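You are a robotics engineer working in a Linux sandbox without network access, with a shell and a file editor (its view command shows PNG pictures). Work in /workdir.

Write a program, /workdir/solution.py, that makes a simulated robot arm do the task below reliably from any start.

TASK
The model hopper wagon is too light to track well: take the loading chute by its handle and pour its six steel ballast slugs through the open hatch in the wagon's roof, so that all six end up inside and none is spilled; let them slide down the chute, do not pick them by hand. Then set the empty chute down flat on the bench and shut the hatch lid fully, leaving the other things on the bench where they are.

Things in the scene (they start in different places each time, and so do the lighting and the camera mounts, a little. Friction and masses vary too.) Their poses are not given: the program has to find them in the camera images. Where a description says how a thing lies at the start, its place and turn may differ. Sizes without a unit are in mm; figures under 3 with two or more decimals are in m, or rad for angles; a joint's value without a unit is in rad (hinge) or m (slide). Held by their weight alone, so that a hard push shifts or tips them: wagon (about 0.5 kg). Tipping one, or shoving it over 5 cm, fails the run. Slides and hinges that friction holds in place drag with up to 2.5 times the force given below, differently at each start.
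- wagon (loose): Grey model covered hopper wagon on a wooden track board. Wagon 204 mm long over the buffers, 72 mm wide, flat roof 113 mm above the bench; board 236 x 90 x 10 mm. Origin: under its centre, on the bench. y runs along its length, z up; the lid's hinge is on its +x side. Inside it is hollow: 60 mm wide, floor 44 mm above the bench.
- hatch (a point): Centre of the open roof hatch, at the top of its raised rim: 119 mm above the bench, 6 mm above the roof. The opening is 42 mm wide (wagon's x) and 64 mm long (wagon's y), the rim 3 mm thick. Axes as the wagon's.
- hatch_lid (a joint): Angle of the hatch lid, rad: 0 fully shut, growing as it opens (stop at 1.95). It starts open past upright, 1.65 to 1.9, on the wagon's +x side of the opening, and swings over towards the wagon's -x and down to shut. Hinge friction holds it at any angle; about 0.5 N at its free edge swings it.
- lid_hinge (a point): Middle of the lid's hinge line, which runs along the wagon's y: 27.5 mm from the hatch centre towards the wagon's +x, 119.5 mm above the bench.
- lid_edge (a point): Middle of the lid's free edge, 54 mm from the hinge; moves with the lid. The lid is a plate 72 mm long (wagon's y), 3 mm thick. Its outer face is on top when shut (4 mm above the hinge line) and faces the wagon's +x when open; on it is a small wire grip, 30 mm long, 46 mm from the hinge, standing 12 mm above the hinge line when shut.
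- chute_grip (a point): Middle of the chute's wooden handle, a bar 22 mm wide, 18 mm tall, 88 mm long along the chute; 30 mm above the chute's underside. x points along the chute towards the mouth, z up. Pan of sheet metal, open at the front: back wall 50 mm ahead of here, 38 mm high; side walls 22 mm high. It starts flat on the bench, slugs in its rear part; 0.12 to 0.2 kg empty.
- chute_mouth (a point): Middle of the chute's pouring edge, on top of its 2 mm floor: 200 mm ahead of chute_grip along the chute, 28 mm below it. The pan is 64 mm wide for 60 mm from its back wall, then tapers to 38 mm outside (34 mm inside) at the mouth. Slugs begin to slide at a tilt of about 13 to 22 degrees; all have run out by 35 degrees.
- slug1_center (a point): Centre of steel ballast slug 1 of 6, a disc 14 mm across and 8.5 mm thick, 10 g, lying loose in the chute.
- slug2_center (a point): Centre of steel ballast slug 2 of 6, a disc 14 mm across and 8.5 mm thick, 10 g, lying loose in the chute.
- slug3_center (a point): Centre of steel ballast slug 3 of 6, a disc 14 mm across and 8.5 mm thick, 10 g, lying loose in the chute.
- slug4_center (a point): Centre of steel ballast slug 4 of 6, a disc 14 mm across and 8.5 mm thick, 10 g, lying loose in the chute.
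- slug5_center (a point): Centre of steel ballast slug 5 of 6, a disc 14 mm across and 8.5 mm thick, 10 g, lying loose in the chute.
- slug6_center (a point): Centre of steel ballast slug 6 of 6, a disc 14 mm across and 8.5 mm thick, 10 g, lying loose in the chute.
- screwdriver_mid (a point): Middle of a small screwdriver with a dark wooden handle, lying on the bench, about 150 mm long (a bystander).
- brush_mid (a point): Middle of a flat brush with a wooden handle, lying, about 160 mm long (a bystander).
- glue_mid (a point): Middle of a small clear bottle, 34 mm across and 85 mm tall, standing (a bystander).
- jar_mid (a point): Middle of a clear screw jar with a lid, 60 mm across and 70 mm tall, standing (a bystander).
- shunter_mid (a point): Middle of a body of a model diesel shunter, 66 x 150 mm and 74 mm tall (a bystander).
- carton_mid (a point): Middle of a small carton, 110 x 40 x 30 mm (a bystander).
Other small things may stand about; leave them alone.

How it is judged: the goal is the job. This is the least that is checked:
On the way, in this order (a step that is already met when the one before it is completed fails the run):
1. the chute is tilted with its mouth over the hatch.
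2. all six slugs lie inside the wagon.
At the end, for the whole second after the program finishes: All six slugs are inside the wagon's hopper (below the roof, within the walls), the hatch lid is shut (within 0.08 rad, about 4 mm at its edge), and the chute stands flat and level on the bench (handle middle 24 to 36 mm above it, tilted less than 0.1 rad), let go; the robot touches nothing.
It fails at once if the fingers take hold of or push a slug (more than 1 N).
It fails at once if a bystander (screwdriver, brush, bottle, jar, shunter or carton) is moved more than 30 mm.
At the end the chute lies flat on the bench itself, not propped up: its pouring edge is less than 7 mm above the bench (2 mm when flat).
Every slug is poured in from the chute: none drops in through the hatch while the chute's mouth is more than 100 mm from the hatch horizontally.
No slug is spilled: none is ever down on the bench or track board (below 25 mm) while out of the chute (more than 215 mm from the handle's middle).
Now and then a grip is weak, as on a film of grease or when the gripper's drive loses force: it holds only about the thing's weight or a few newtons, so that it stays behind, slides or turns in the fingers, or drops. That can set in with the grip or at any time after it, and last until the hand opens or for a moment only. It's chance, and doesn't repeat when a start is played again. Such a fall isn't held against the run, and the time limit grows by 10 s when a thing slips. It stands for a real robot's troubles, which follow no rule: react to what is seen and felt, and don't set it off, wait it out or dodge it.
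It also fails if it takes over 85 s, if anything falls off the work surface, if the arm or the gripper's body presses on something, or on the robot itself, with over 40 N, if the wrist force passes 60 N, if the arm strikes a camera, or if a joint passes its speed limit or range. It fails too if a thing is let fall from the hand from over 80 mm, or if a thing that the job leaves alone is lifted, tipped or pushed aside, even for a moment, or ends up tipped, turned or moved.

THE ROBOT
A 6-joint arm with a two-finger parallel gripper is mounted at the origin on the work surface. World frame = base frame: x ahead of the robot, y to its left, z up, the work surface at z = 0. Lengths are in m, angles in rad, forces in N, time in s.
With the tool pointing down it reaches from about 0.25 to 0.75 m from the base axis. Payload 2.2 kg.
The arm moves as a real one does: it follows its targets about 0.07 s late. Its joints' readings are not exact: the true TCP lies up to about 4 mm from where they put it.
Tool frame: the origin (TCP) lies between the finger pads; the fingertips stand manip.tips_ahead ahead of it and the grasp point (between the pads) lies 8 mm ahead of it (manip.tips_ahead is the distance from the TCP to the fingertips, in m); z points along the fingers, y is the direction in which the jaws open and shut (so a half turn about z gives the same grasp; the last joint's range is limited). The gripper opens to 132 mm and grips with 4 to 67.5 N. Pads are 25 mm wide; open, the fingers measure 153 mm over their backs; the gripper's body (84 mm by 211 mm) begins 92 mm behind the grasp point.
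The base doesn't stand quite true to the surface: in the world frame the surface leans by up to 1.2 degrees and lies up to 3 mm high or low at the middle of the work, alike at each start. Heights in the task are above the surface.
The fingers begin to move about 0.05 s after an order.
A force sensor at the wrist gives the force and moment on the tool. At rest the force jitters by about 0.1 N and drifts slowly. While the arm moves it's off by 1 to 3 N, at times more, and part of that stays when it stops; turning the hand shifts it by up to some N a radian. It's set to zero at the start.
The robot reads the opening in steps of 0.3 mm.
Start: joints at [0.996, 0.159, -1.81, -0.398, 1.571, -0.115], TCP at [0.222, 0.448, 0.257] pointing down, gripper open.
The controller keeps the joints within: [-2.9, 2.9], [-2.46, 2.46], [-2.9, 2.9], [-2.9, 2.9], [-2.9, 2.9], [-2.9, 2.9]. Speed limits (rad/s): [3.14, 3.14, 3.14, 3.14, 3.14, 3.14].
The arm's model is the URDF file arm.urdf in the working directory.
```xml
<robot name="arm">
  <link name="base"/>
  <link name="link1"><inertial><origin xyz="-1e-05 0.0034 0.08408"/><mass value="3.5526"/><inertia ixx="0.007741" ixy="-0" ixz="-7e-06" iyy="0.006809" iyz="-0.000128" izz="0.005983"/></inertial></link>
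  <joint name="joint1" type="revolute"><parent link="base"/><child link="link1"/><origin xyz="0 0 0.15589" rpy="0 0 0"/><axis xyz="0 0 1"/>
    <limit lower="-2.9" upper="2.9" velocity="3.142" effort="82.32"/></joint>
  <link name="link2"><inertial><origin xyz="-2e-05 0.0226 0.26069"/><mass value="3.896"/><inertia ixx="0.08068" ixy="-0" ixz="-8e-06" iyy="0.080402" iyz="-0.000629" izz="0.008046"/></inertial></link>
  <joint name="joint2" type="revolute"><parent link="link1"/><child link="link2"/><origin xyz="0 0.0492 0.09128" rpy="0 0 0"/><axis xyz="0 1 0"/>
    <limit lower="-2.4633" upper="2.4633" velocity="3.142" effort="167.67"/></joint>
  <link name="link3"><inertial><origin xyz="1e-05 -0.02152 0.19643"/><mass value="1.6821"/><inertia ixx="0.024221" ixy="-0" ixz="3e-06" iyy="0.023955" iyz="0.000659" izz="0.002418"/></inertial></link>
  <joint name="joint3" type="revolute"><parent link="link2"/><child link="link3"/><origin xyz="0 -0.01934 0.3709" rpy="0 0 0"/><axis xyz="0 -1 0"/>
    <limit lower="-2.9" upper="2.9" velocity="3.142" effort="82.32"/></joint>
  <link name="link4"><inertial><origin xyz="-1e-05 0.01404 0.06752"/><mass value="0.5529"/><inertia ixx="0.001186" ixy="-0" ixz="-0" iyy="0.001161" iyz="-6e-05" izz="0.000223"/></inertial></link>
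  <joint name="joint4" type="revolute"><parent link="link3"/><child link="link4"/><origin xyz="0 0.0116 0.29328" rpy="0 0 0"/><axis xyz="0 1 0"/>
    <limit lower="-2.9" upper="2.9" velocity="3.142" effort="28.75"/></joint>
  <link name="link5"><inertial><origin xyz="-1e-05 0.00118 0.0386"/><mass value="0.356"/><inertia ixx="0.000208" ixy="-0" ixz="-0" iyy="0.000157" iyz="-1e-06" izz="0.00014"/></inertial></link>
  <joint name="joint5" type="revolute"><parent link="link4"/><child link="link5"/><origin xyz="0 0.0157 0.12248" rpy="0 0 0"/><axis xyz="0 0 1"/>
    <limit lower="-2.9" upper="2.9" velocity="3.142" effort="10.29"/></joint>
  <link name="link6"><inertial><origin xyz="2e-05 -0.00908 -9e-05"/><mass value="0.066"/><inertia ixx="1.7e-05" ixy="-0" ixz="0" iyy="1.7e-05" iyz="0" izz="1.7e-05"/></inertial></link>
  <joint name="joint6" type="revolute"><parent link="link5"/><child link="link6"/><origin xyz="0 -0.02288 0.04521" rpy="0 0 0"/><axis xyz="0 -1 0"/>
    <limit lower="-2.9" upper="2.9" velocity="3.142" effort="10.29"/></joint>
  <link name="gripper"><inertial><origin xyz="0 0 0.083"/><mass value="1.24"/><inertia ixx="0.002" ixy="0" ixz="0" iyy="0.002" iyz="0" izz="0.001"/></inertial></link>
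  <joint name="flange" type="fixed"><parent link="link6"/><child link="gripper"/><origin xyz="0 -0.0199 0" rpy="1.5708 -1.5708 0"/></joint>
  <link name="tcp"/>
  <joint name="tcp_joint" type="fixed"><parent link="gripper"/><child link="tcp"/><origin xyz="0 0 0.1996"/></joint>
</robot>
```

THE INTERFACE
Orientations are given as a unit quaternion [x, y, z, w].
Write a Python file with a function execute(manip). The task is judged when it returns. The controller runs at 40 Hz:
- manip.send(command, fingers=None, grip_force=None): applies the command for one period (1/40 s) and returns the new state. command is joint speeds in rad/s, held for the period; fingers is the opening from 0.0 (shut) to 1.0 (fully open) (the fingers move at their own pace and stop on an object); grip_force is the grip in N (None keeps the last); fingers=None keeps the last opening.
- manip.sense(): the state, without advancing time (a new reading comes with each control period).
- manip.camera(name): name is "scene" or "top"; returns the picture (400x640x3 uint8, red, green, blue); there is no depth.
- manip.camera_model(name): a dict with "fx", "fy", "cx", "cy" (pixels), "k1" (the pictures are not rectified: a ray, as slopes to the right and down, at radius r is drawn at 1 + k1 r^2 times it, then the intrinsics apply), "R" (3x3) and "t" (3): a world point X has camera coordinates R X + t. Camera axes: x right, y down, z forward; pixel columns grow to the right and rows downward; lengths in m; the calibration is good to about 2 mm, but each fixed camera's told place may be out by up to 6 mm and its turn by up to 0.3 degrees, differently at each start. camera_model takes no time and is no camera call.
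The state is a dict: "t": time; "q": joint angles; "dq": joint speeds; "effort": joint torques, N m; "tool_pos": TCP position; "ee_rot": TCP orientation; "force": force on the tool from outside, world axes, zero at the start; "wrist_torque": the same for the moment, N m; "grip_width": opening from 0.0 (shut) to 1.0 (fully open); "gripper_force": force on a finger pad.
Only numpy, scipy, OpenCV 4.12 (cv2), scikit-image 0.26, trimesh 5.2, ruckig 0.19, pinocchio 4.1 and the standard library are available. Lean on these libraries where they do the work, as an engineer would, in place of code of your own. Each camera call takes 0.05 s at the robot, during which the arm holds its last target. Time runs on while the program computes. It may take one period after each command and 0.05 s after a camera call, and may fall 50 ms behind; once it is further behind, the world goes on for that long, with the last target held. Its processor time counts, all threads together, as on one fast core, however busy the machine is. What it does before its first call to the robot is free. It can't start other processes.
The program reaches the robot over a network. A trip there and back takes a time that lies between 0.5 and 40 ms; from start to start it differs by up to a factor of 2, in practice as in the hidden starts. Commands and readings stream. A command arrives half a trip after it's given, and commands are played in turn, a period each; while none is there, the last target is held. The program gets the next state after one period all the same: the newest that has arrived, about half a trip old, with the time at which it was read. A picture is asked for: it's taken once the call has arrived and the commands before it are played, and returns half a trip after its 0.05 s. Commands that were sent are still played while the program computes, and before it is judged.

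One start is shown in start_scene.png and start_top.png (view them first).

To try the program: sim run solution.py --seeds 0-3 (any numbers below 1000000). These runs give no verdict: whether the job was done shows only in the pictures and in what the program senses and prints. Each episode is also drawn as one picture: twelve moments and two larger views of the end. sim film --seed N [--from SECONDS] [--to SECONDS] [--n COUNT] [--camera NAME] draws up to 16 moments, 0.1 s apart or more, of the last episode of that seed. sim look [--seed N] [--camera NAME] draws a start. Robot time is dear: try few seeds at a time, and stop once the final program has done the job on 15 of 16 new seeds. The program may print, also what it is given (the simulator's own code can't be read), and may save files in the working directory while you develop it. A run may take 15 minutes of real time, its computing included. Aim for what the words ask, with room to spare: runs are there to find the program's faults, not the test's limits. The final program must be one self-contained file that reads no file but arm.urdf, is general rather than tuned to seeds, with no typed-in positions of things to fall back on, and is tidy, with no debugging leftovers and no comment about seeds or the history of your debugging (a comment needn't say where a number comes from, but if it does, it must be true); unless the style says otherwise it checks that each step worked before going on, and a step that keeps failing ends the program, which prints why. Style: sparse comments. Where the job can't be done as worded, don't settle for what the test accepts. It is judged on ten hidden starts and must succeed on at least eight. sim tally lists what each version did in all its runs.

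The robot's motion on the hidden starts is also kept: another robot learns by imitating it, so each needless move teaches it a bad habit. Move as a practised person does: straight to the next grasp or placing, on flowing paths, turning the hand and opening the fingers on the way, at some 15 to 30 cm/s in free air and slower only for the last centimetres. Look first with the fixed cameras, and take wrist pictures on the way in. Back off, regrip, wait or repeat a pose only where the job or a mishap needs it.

View /workdir/start_scene.png

View /workdir/start_top.png

```bash
cd /workdir; ls -la; sim --help; sim run --help; sim look --help; sim film --help; nproc; python -V
```

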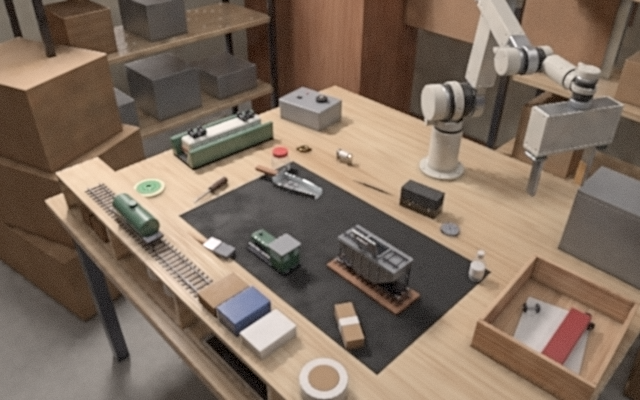

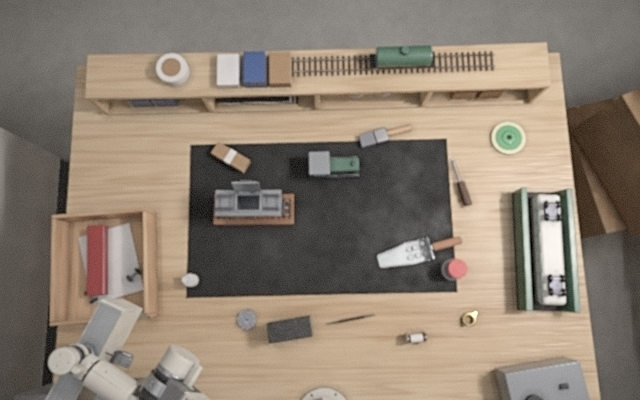

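```text
total 776
drwxr-xr-x  3 agent agent   4096 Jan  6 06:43 .
drwxr-xr-x 23 root  root    4096 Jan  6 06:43 ..
-rw-r--r--  1 agent agent   3021 Jan  1  1970 arm.urdf
drwxr-xr-x  2 agent agent   4096 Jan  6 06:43 pics
-rw-r--r--  1 agent agent 405146 Jan  1  1970 start_scene.png
-rw-r--r--  1 agent agent 371353 Jan  1  1970 start_top.png
usage: sim [-h] {run,look,film,tally} ...

positional arguments:
  {run,look,film,tally}

options:
  -h, --help            show this help message and exit
usage: sim run [-h] [--seeds SEEDS] [--film] program

positional arguments:
  program

options:
  -h, --help     show this help message and exit
  --seeds SEEDS
  --film
usage: sim look [-h] [--seed SEED] [--camera CAMERA]

options:
  -h, --help       show this help message and exit
  --seed SEED
  --camera CAMERA
usage: sim film [-h] [--seed SEED] [--from START] [--to STOP] [--n N]
                [--camera CAMERA]

options:
  -h, --help       show this help message and exit
  --seed SEED
  --from START
  --to STOP
  --n N
  --camera CAMERA
4
Python 3.13.15
```

```bash
cd /workdir; cat arm.urdf | head -5; ls pics; for s in 1 2; do sim look --seed $s; done; sim look --seed 1 --camera top; ls -la pics; sim tally
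```

```bash
cd /workdir; python -c "
import cv2
t=cv2.imread('start_top.png');s=cv2.imread('start_scene.png')
a=cv2.resize(t[160:250,190:320],None,fx=6,fy=6,interpolation=cv2.INTER_CUBIC)
b=cv2.resize(t[210:300,360:490],None,fx=6,fy=6,interpolation=cv2.INTER_CUBIC)
c=cv2.resize(s[220:310,310:440],None,fx=6,fy=6,interpolation=cv2.INTER_CUBIC)
d=cv2.resize(s[135:225,225:355],None,fx=6,fy=6,interpolation=cv2.INTER_CUBIC)
import numpy as np
cv2.imwrite('/tmp/z.png',np.vstack([np.hstack([a,b]),np.hstack([c,d])]))"
```

View /tmp/z.png

```text
<robot name="arm">
  <link name="base"/>
  <link name="link1"><inertial><origin xyz="-1e-05 0.0034 0.08408"/><mass value="3.5526"/><inertia ixx="0.007741" ixy="-0" ixz="-7e-06" iyy="0.006809" iyz="-0.000128" izz="0.005983"/></inertial></link>
  <joint name="joint1" type="revolute"><parent link="base"/><child link="link1"/><origin xyz="0 0 0.15589" rpy="0 0 0"/><axis xyz="0 0 1"/>
    <limit lower="-2.9" upper="2.9" velocity="3.142" effort="82.32"/></joint>
picture: /workdir/pics/look_1.png
picture: /workdir/pics/look_2.png
picture: /workdir/pics/look_3.png
total 1164
drwxr-xr-x 2 agent agent   4096 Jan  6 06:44 .
drwxr-xr-x 3 agent agent   4096 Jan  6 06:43 ..
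-rw-r--r-- 1 agent agent 404541 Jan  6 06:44 look_1.png
-rw-r--r-- 1 agent agent 399638 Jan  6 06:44 look_2.png
-rw-r--r-- 1 agent agent 376193 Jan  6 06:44 look_3.png
no runs yet
```

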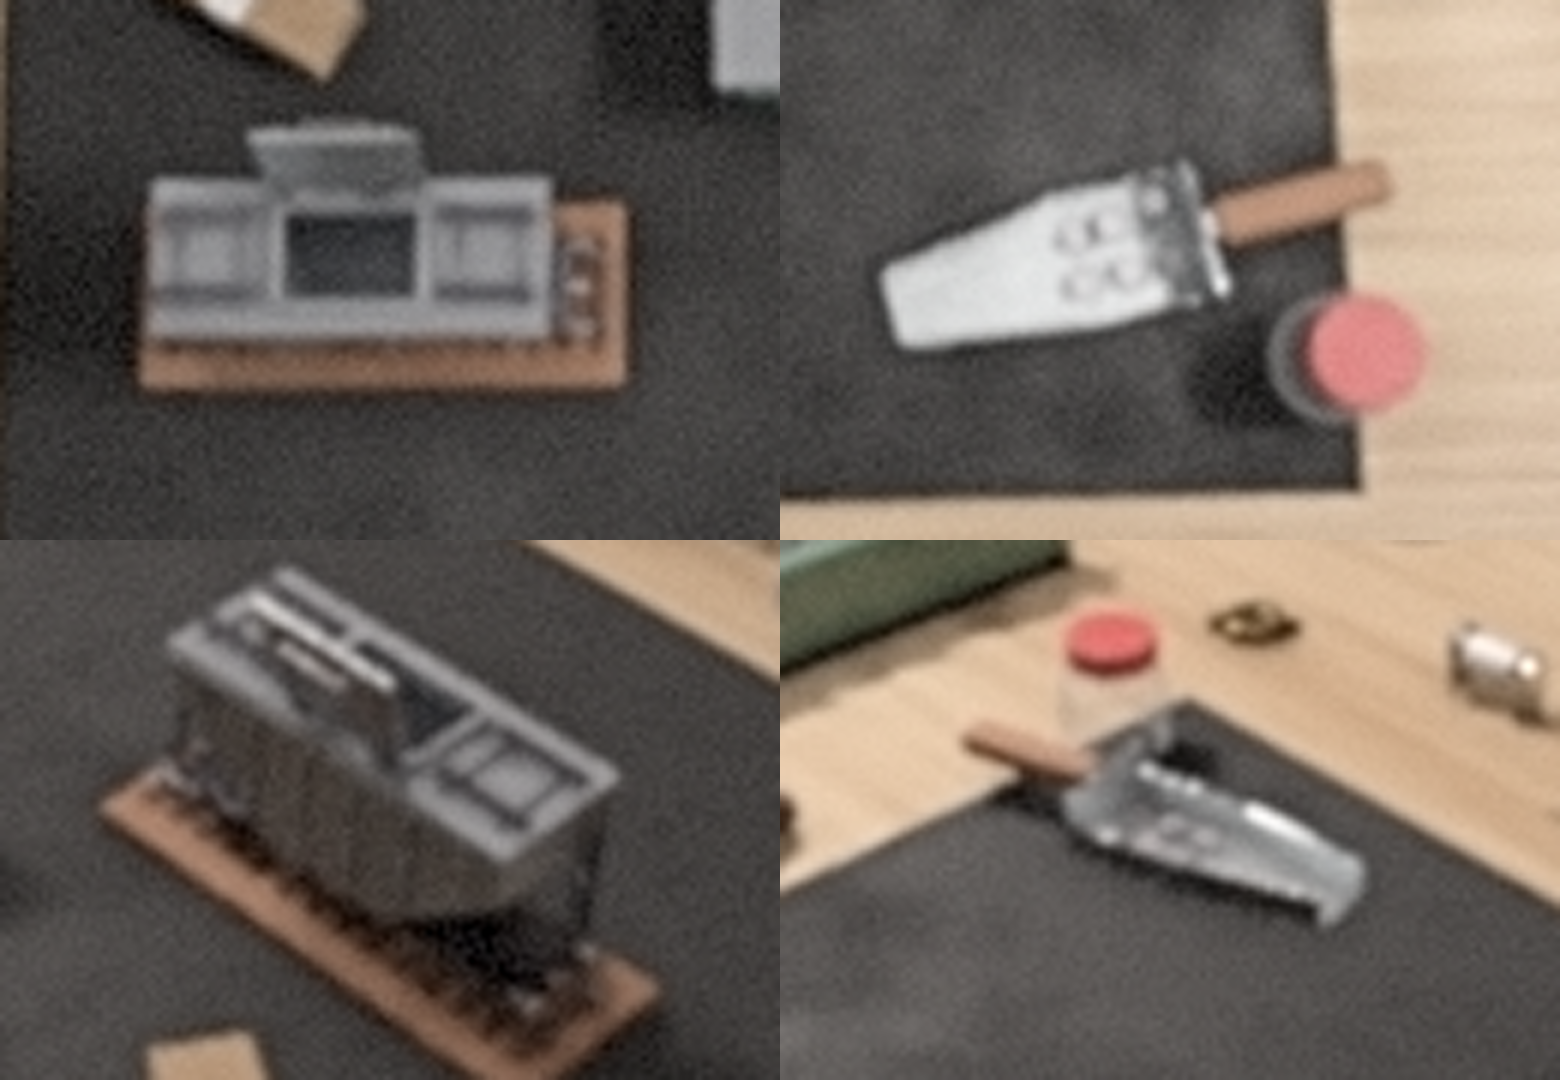

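```bash
cd /workdir; mkdir -p dev data; cat > dev/cap.py <<'E'
import numpy as np, pickle, hashlib, time
def execute(manip):
    d={n:(manip.camera(n),manip.camera_model(n)) for n in("top","scene")}
    d['s']=manip.sense(); d['tips']=manip.tips_ahead
    f='data/cap_%d.pkl'%time.time_ns()
    pickle.dump(d,open(f,'wb')); print(f,d['tips'],d['top'][1],d['scene'][1],d['s'])
E
time sim run dev/cap.py --seeds 0-1; ls data pics
```

```text
seed 0: ran (1.41 s)
  peaks (forces smoothed over 0.04 s; joint_speed as a share of its limit): {'wrist_N': 0.18, 'joint_speed': 0.0}
  printed:
    data/cap_1799217922940214298.pkl 0.019 {'fx': 490.57378442983, 'fy': 490.57378442983, 'cx': 318.3145905448387, 'cy': 205.80993738878354, 'k1': 0.042541264817058076, 'R': array([[-0.00731439, -0.99996424,  0.00424518],
           [-0.9794732 ,  0.00630917, -0.20147566],
           [ 0.20144167, -0.00563171, -0.97948432]]), 't': array([-0.01512833,  0.5956832 ,  1.31623151])} {'fx': 526.3136120031236, 'fy': 526.3136120031236, 'cx': 319.7919717477196, 'cy': 199.3146362037889, 'k1': -0.0826527290453833, 'R': array([[-7.23557797e-01,  6.90263571e-01, -5.63143874e-04],
           [ 4.14322050e-01,  4.33653678e-01, -8.00176060e-01],
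           [-5.52088175e-01, -5.79206950e-01, -5.99764918e-01]]), 't': array([ 0.41098081, -0.14068096,  1.76557365])} {'t': 0.1083, 'q': array([ 0.99640657,  0.1594567 , -1.81060148, -0.39712296,  1.57077566,
           -0.11460469]), 'dq': array([-0.00063007,  0.00048755,  0.00023359, -0.00018654, -0.00017291,
           -0.00019878]), 'effort': array([ 1.82436493e-01, -1.56216973e+01,  1.69272851e+01, -3.01319057e+00,
            1.99138388e-02, -1.51920654e-02]), 'tool_pos': array([0.22165517, 0.44768953, 0.25661735]), 'ee_rot': array([ 8.49633399e-01,  5.27372679e-01, -9.62761683e-04,  4.65737725e-04]), 'force': array([-0.05788107,  0.14941055, -0.0112503 ]), 'wrist_torque': array([-0.00239947,  0.00083882,  0.00398299]), 'gripper_force': 0.0, 'grip_width': 0.999546690843155}
seed 1: ran (1.47 s, 0.06 s of it while the program computed)
  peaks (forces smoothed over 0.04 s; joint_speed as a share of its limit): {'wrist_N': 0.18, 'joint_speed': 0.0}
  printed:
    data/cap_1799217920183233314.pkl 0.019 {'fx': 490.57378442983, 'fy': 490.57378442983, 'cx': 318.3145905448387, 'cy': 205.80993738878354, 'k1': 0.042541264817058076, 'R': array([[-0.03897811, -0.99921889, -0.00650507],
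           [-0.97728082,  0.03947801, -0.20823947],
           [ 0.20833362, -0.0017595 , -0.97805624]]), 't': array([0.02018142, 0.59152136, 1.33618003])} {'fx': 526.3136120031236, 'fy': 526.3136120031236, 'cx': 319.7919717477196, 'cy': 199.3146362037889, 'k1': -0.0826527290453833, 'R': array([[-0.71002771,  0.70416986, -0.00233519],
           [ 0.41878379,  0.41959691, -0.80533134],
           [-0.56611022, -0.57278551, -0.59282036]]), 't': array([ 0.40084665, -0.15360541,  1.73927685])} {'t': 0.1667, 'q': array([ 0.99639176,  0.15945869, -1.81060592, -0.39712517,  1.57078514,
           -0.11461259]), 'dq': array([-0.00028464,  0.00030659, -0.00032644,  0.00173817,  0.00024207,
            0.00016199]), 'effort': array([ 1.72088632e-01, -1.56231694e+01,  1.72182378e+01, -2.99221255e+00,
            1.56702282e-02, -1.16694947e-02]), 'tool_pos': array([0.22165931, 0.44768663, 0.25661479]), 'ee_rot': array([ 8.49635225e-01,  5.27369734e-01, -9.66697601e-04,  4.62336381e-04]), 'force': array([-0.02495761,  0.15443257, -0.07163294]), 'wrist_torque': array([-0.00144605, -0.00176668,  0.00077414]), 'gripper_force': 0.0, 'grip_width': 0.999546690843155}
2 run
data:
cap_1799217920183233314.pkl
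cap_1799217922940214298.pkl

pics:
look_1.png
look_2.png
look_3.png

real	0m16.557s
user	0m0.048s
sys	0m0.008s
```

```bash
cd /workdir; rm data/*; cat > dev/cap.py <<'E'
import numpy as np, pickle, hashlib, time
def execute(manip):
    d={n:([manip.camera(n) for _ in range(2)],manip.camera_model(n)) for n in("top","scene")}
    f='data/cap_%s.pkl'%hashlib.md5(d['top'][0][0].tobytes()).hexdigest()[:8]
    pickle.dump(d,open(f,'wb')); print(f)
E
cat > dev/capture.sh <<'E'
sim run dev/cap.py --seeds $1 | awk '/^seed/{s=$2; sub(":","",s)} /data\/cap_/{system("mv "$1" data/s"s".pkl")}'
E
time bash dev/capture.sh 0-23; ls data; python -c "
import cv2,pickle,numpy as np
for n in ('top','scene'):
  ims=[]
  for s in range(24):
    im=pickle.load(open(f'data/s{s}.pkl','rb'))[n][0][0][:,:,::-1]
    im=(im[100:350,130:530] if n=='top' else im[130:380,150:550]).copy()
    cv2.putText(im,str(s),(5,20),0,.7,(0,0,255),2); ims.append(im)
  cv2.imwrite(f'/tmp/{n}.png',np.vstack([np.hstack(ims[i:i+4]) for i in range(0,24,4)]))
"
```

View /tmp/top.png

View /tmp/scene.png

```text
s0.pkl
s1.pkl
s10.pkl
s11.pkl
s12.pkl
s13.pkl
s14.pkl
s15.pkl
s16.pkl
s17.pkl
s18.pkl
s19.pkl
s2.pkl
s20.pkl
s21.pkl
s22.pkl
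s23.pkl
s3.pkl
s4.pkl
s5.pkl
s6.pkl
s7.pkl
s8.pkl
s9.pkl

real	0m52.676s
user	0m0.165s
sys	0m0.135s
```

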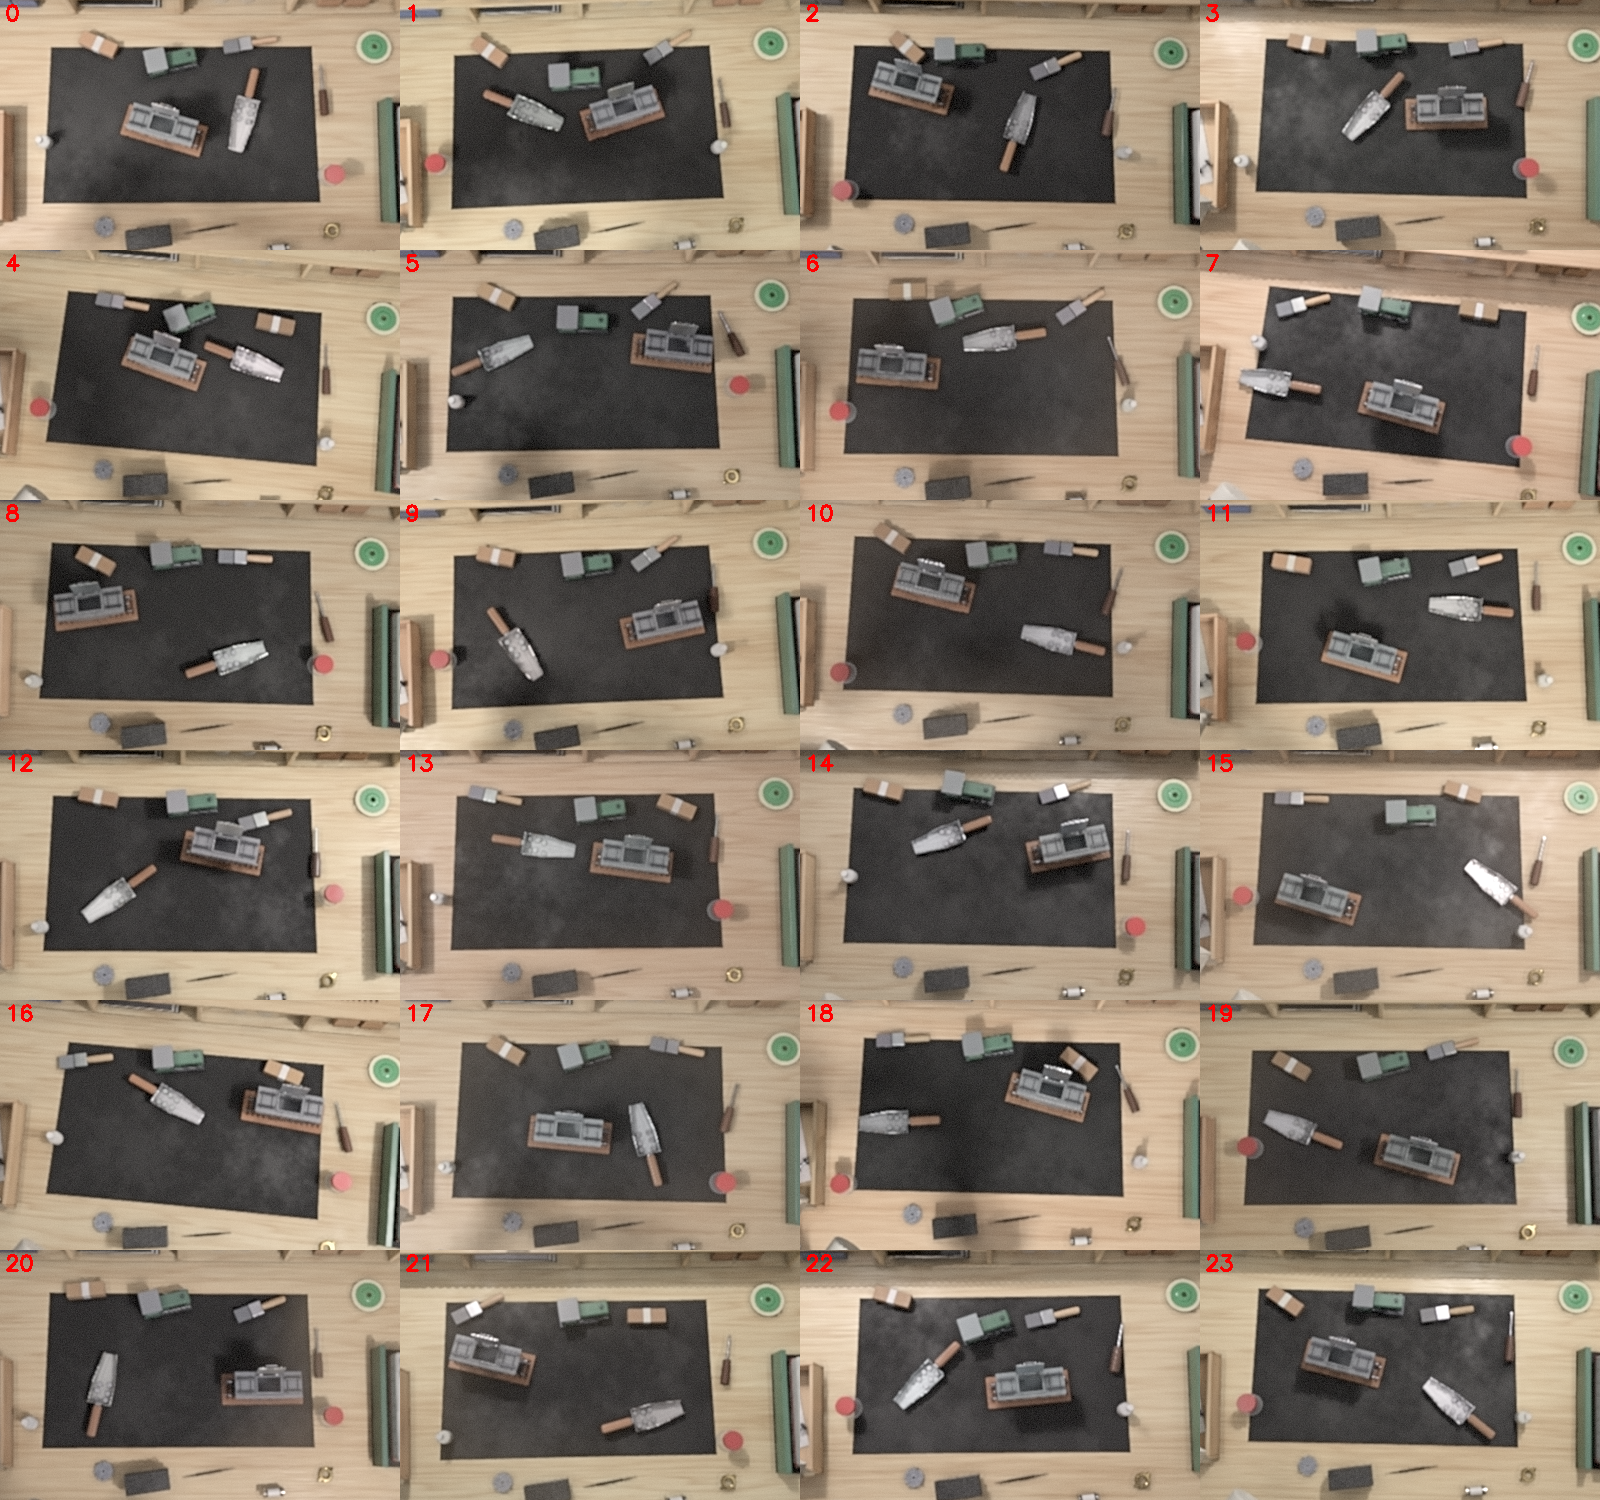

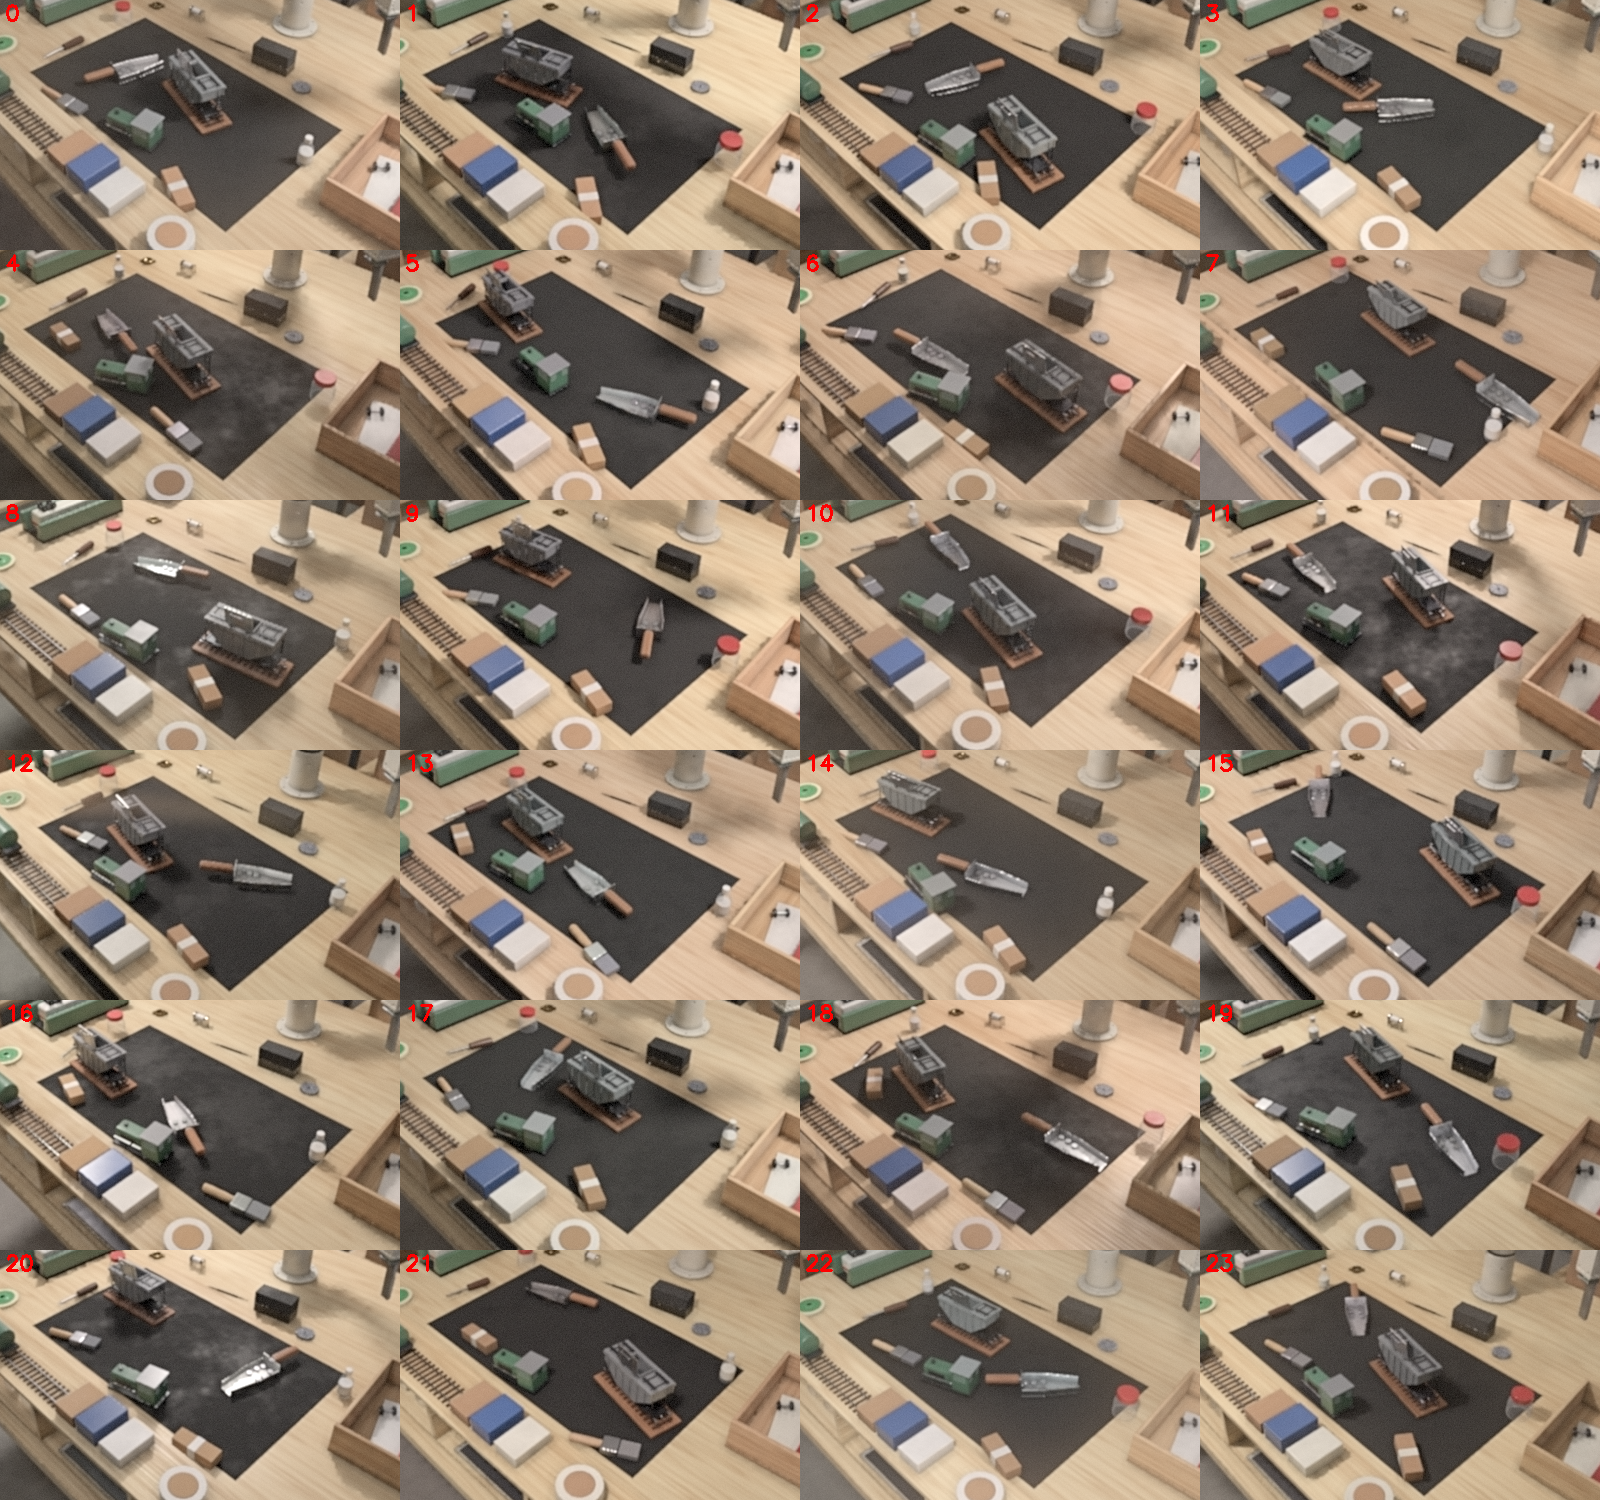

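```bash
cd /workdir; python -c "
import cv2,pickle,numpy as np
def crop(s,n,cx,cy,r=55,f=7):
    d=pickle.load(open(f'data/s{s}.pkl','rb'))[n][0]
    im=np.mean(d,0).astype(np.uint8)[:,:,::-1]
    im=cv2.getRectSubPix(np.ascontiguousarray(im),(2*r,2*r),(cx,cy))
    return cv2.resize(im,None,fx=f,fy=f,interpolation=cv2.INTER_CUBIC)
a=[crop(17,'top',130+170,100+130),crop(15,'top',130+300,100+140),crop(0,'top',95,345),crop(6,'scene',150+240,130+135),crop(5,'scene',150+245,130+155),crop(0,'scene',570,140,64,110*7/128)]
cv2.imwrite('/tmp/z.png',np.vstack([np.hstack(a[:3]),np.hstack(a[3:])]))
for s in range(6):
  d=pickle.load(open(f'data/s{s}.pkl','rb'))
  for n in ('top','scene'):
    m=d[n][1]; print(n,-m['R'].T@m['t'], np.std(d[n][0][0].astype(float)-d[n][0][1]),d[n][0][0].mean(),d[n][0][1].mean())
"
```

View /tmp/z.png

```text
top [ 0.31820121 -0.01147342  1.40930801] 4.052209686459713 131.307609375 131.3019921875
scene [1.33040792 0.79995426 0.94659104] 3.7335204618867412 113.08234375 113.0809140625
top [ 3.00497901e-01 -8.35415015e-04  1.43016859e+00] 4.301189583083828 126.31836067708333 126.31394791666666
scene [1.3335621  0.7784208  0.90831152] 3.9434601023221343 113.08468489583333 113.08107291666667
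top [0.31187707 0.01613656 1.43553235] 4.723209853374124 114.90447265625 114.91466015625
scene [1.34984942 0.80606699 0.9325235 ] 3.777542113209577 116.29622395833333 116.29942057291667
top [ 3.24897392e-01 -6.58577589e-04  1.43661774e+00] 4.187294803772716 126.28619401041666 126.28262369791666
scene [1.34906106 0.79063031 0.93383924] 3.484562121254001 123.84341927083334 123.84340494791667
top [ 0.30152183 -0.01392766  1.43360814] 4.240484507234128 123.508234375 123.50967708333333
scene [1.34663626 0.81571191 0.93337842] 4.066902738142433 104.38884895833333 104.38866145833333
top [0.31053505 0.01097986 1.42128744] 4.647573762977564 113.5528828125 113.55197395833333
scene [1.33687209 0.78770545 0.93256313] 3.921350259051933 111.80983854166666 111.80508854166666
```

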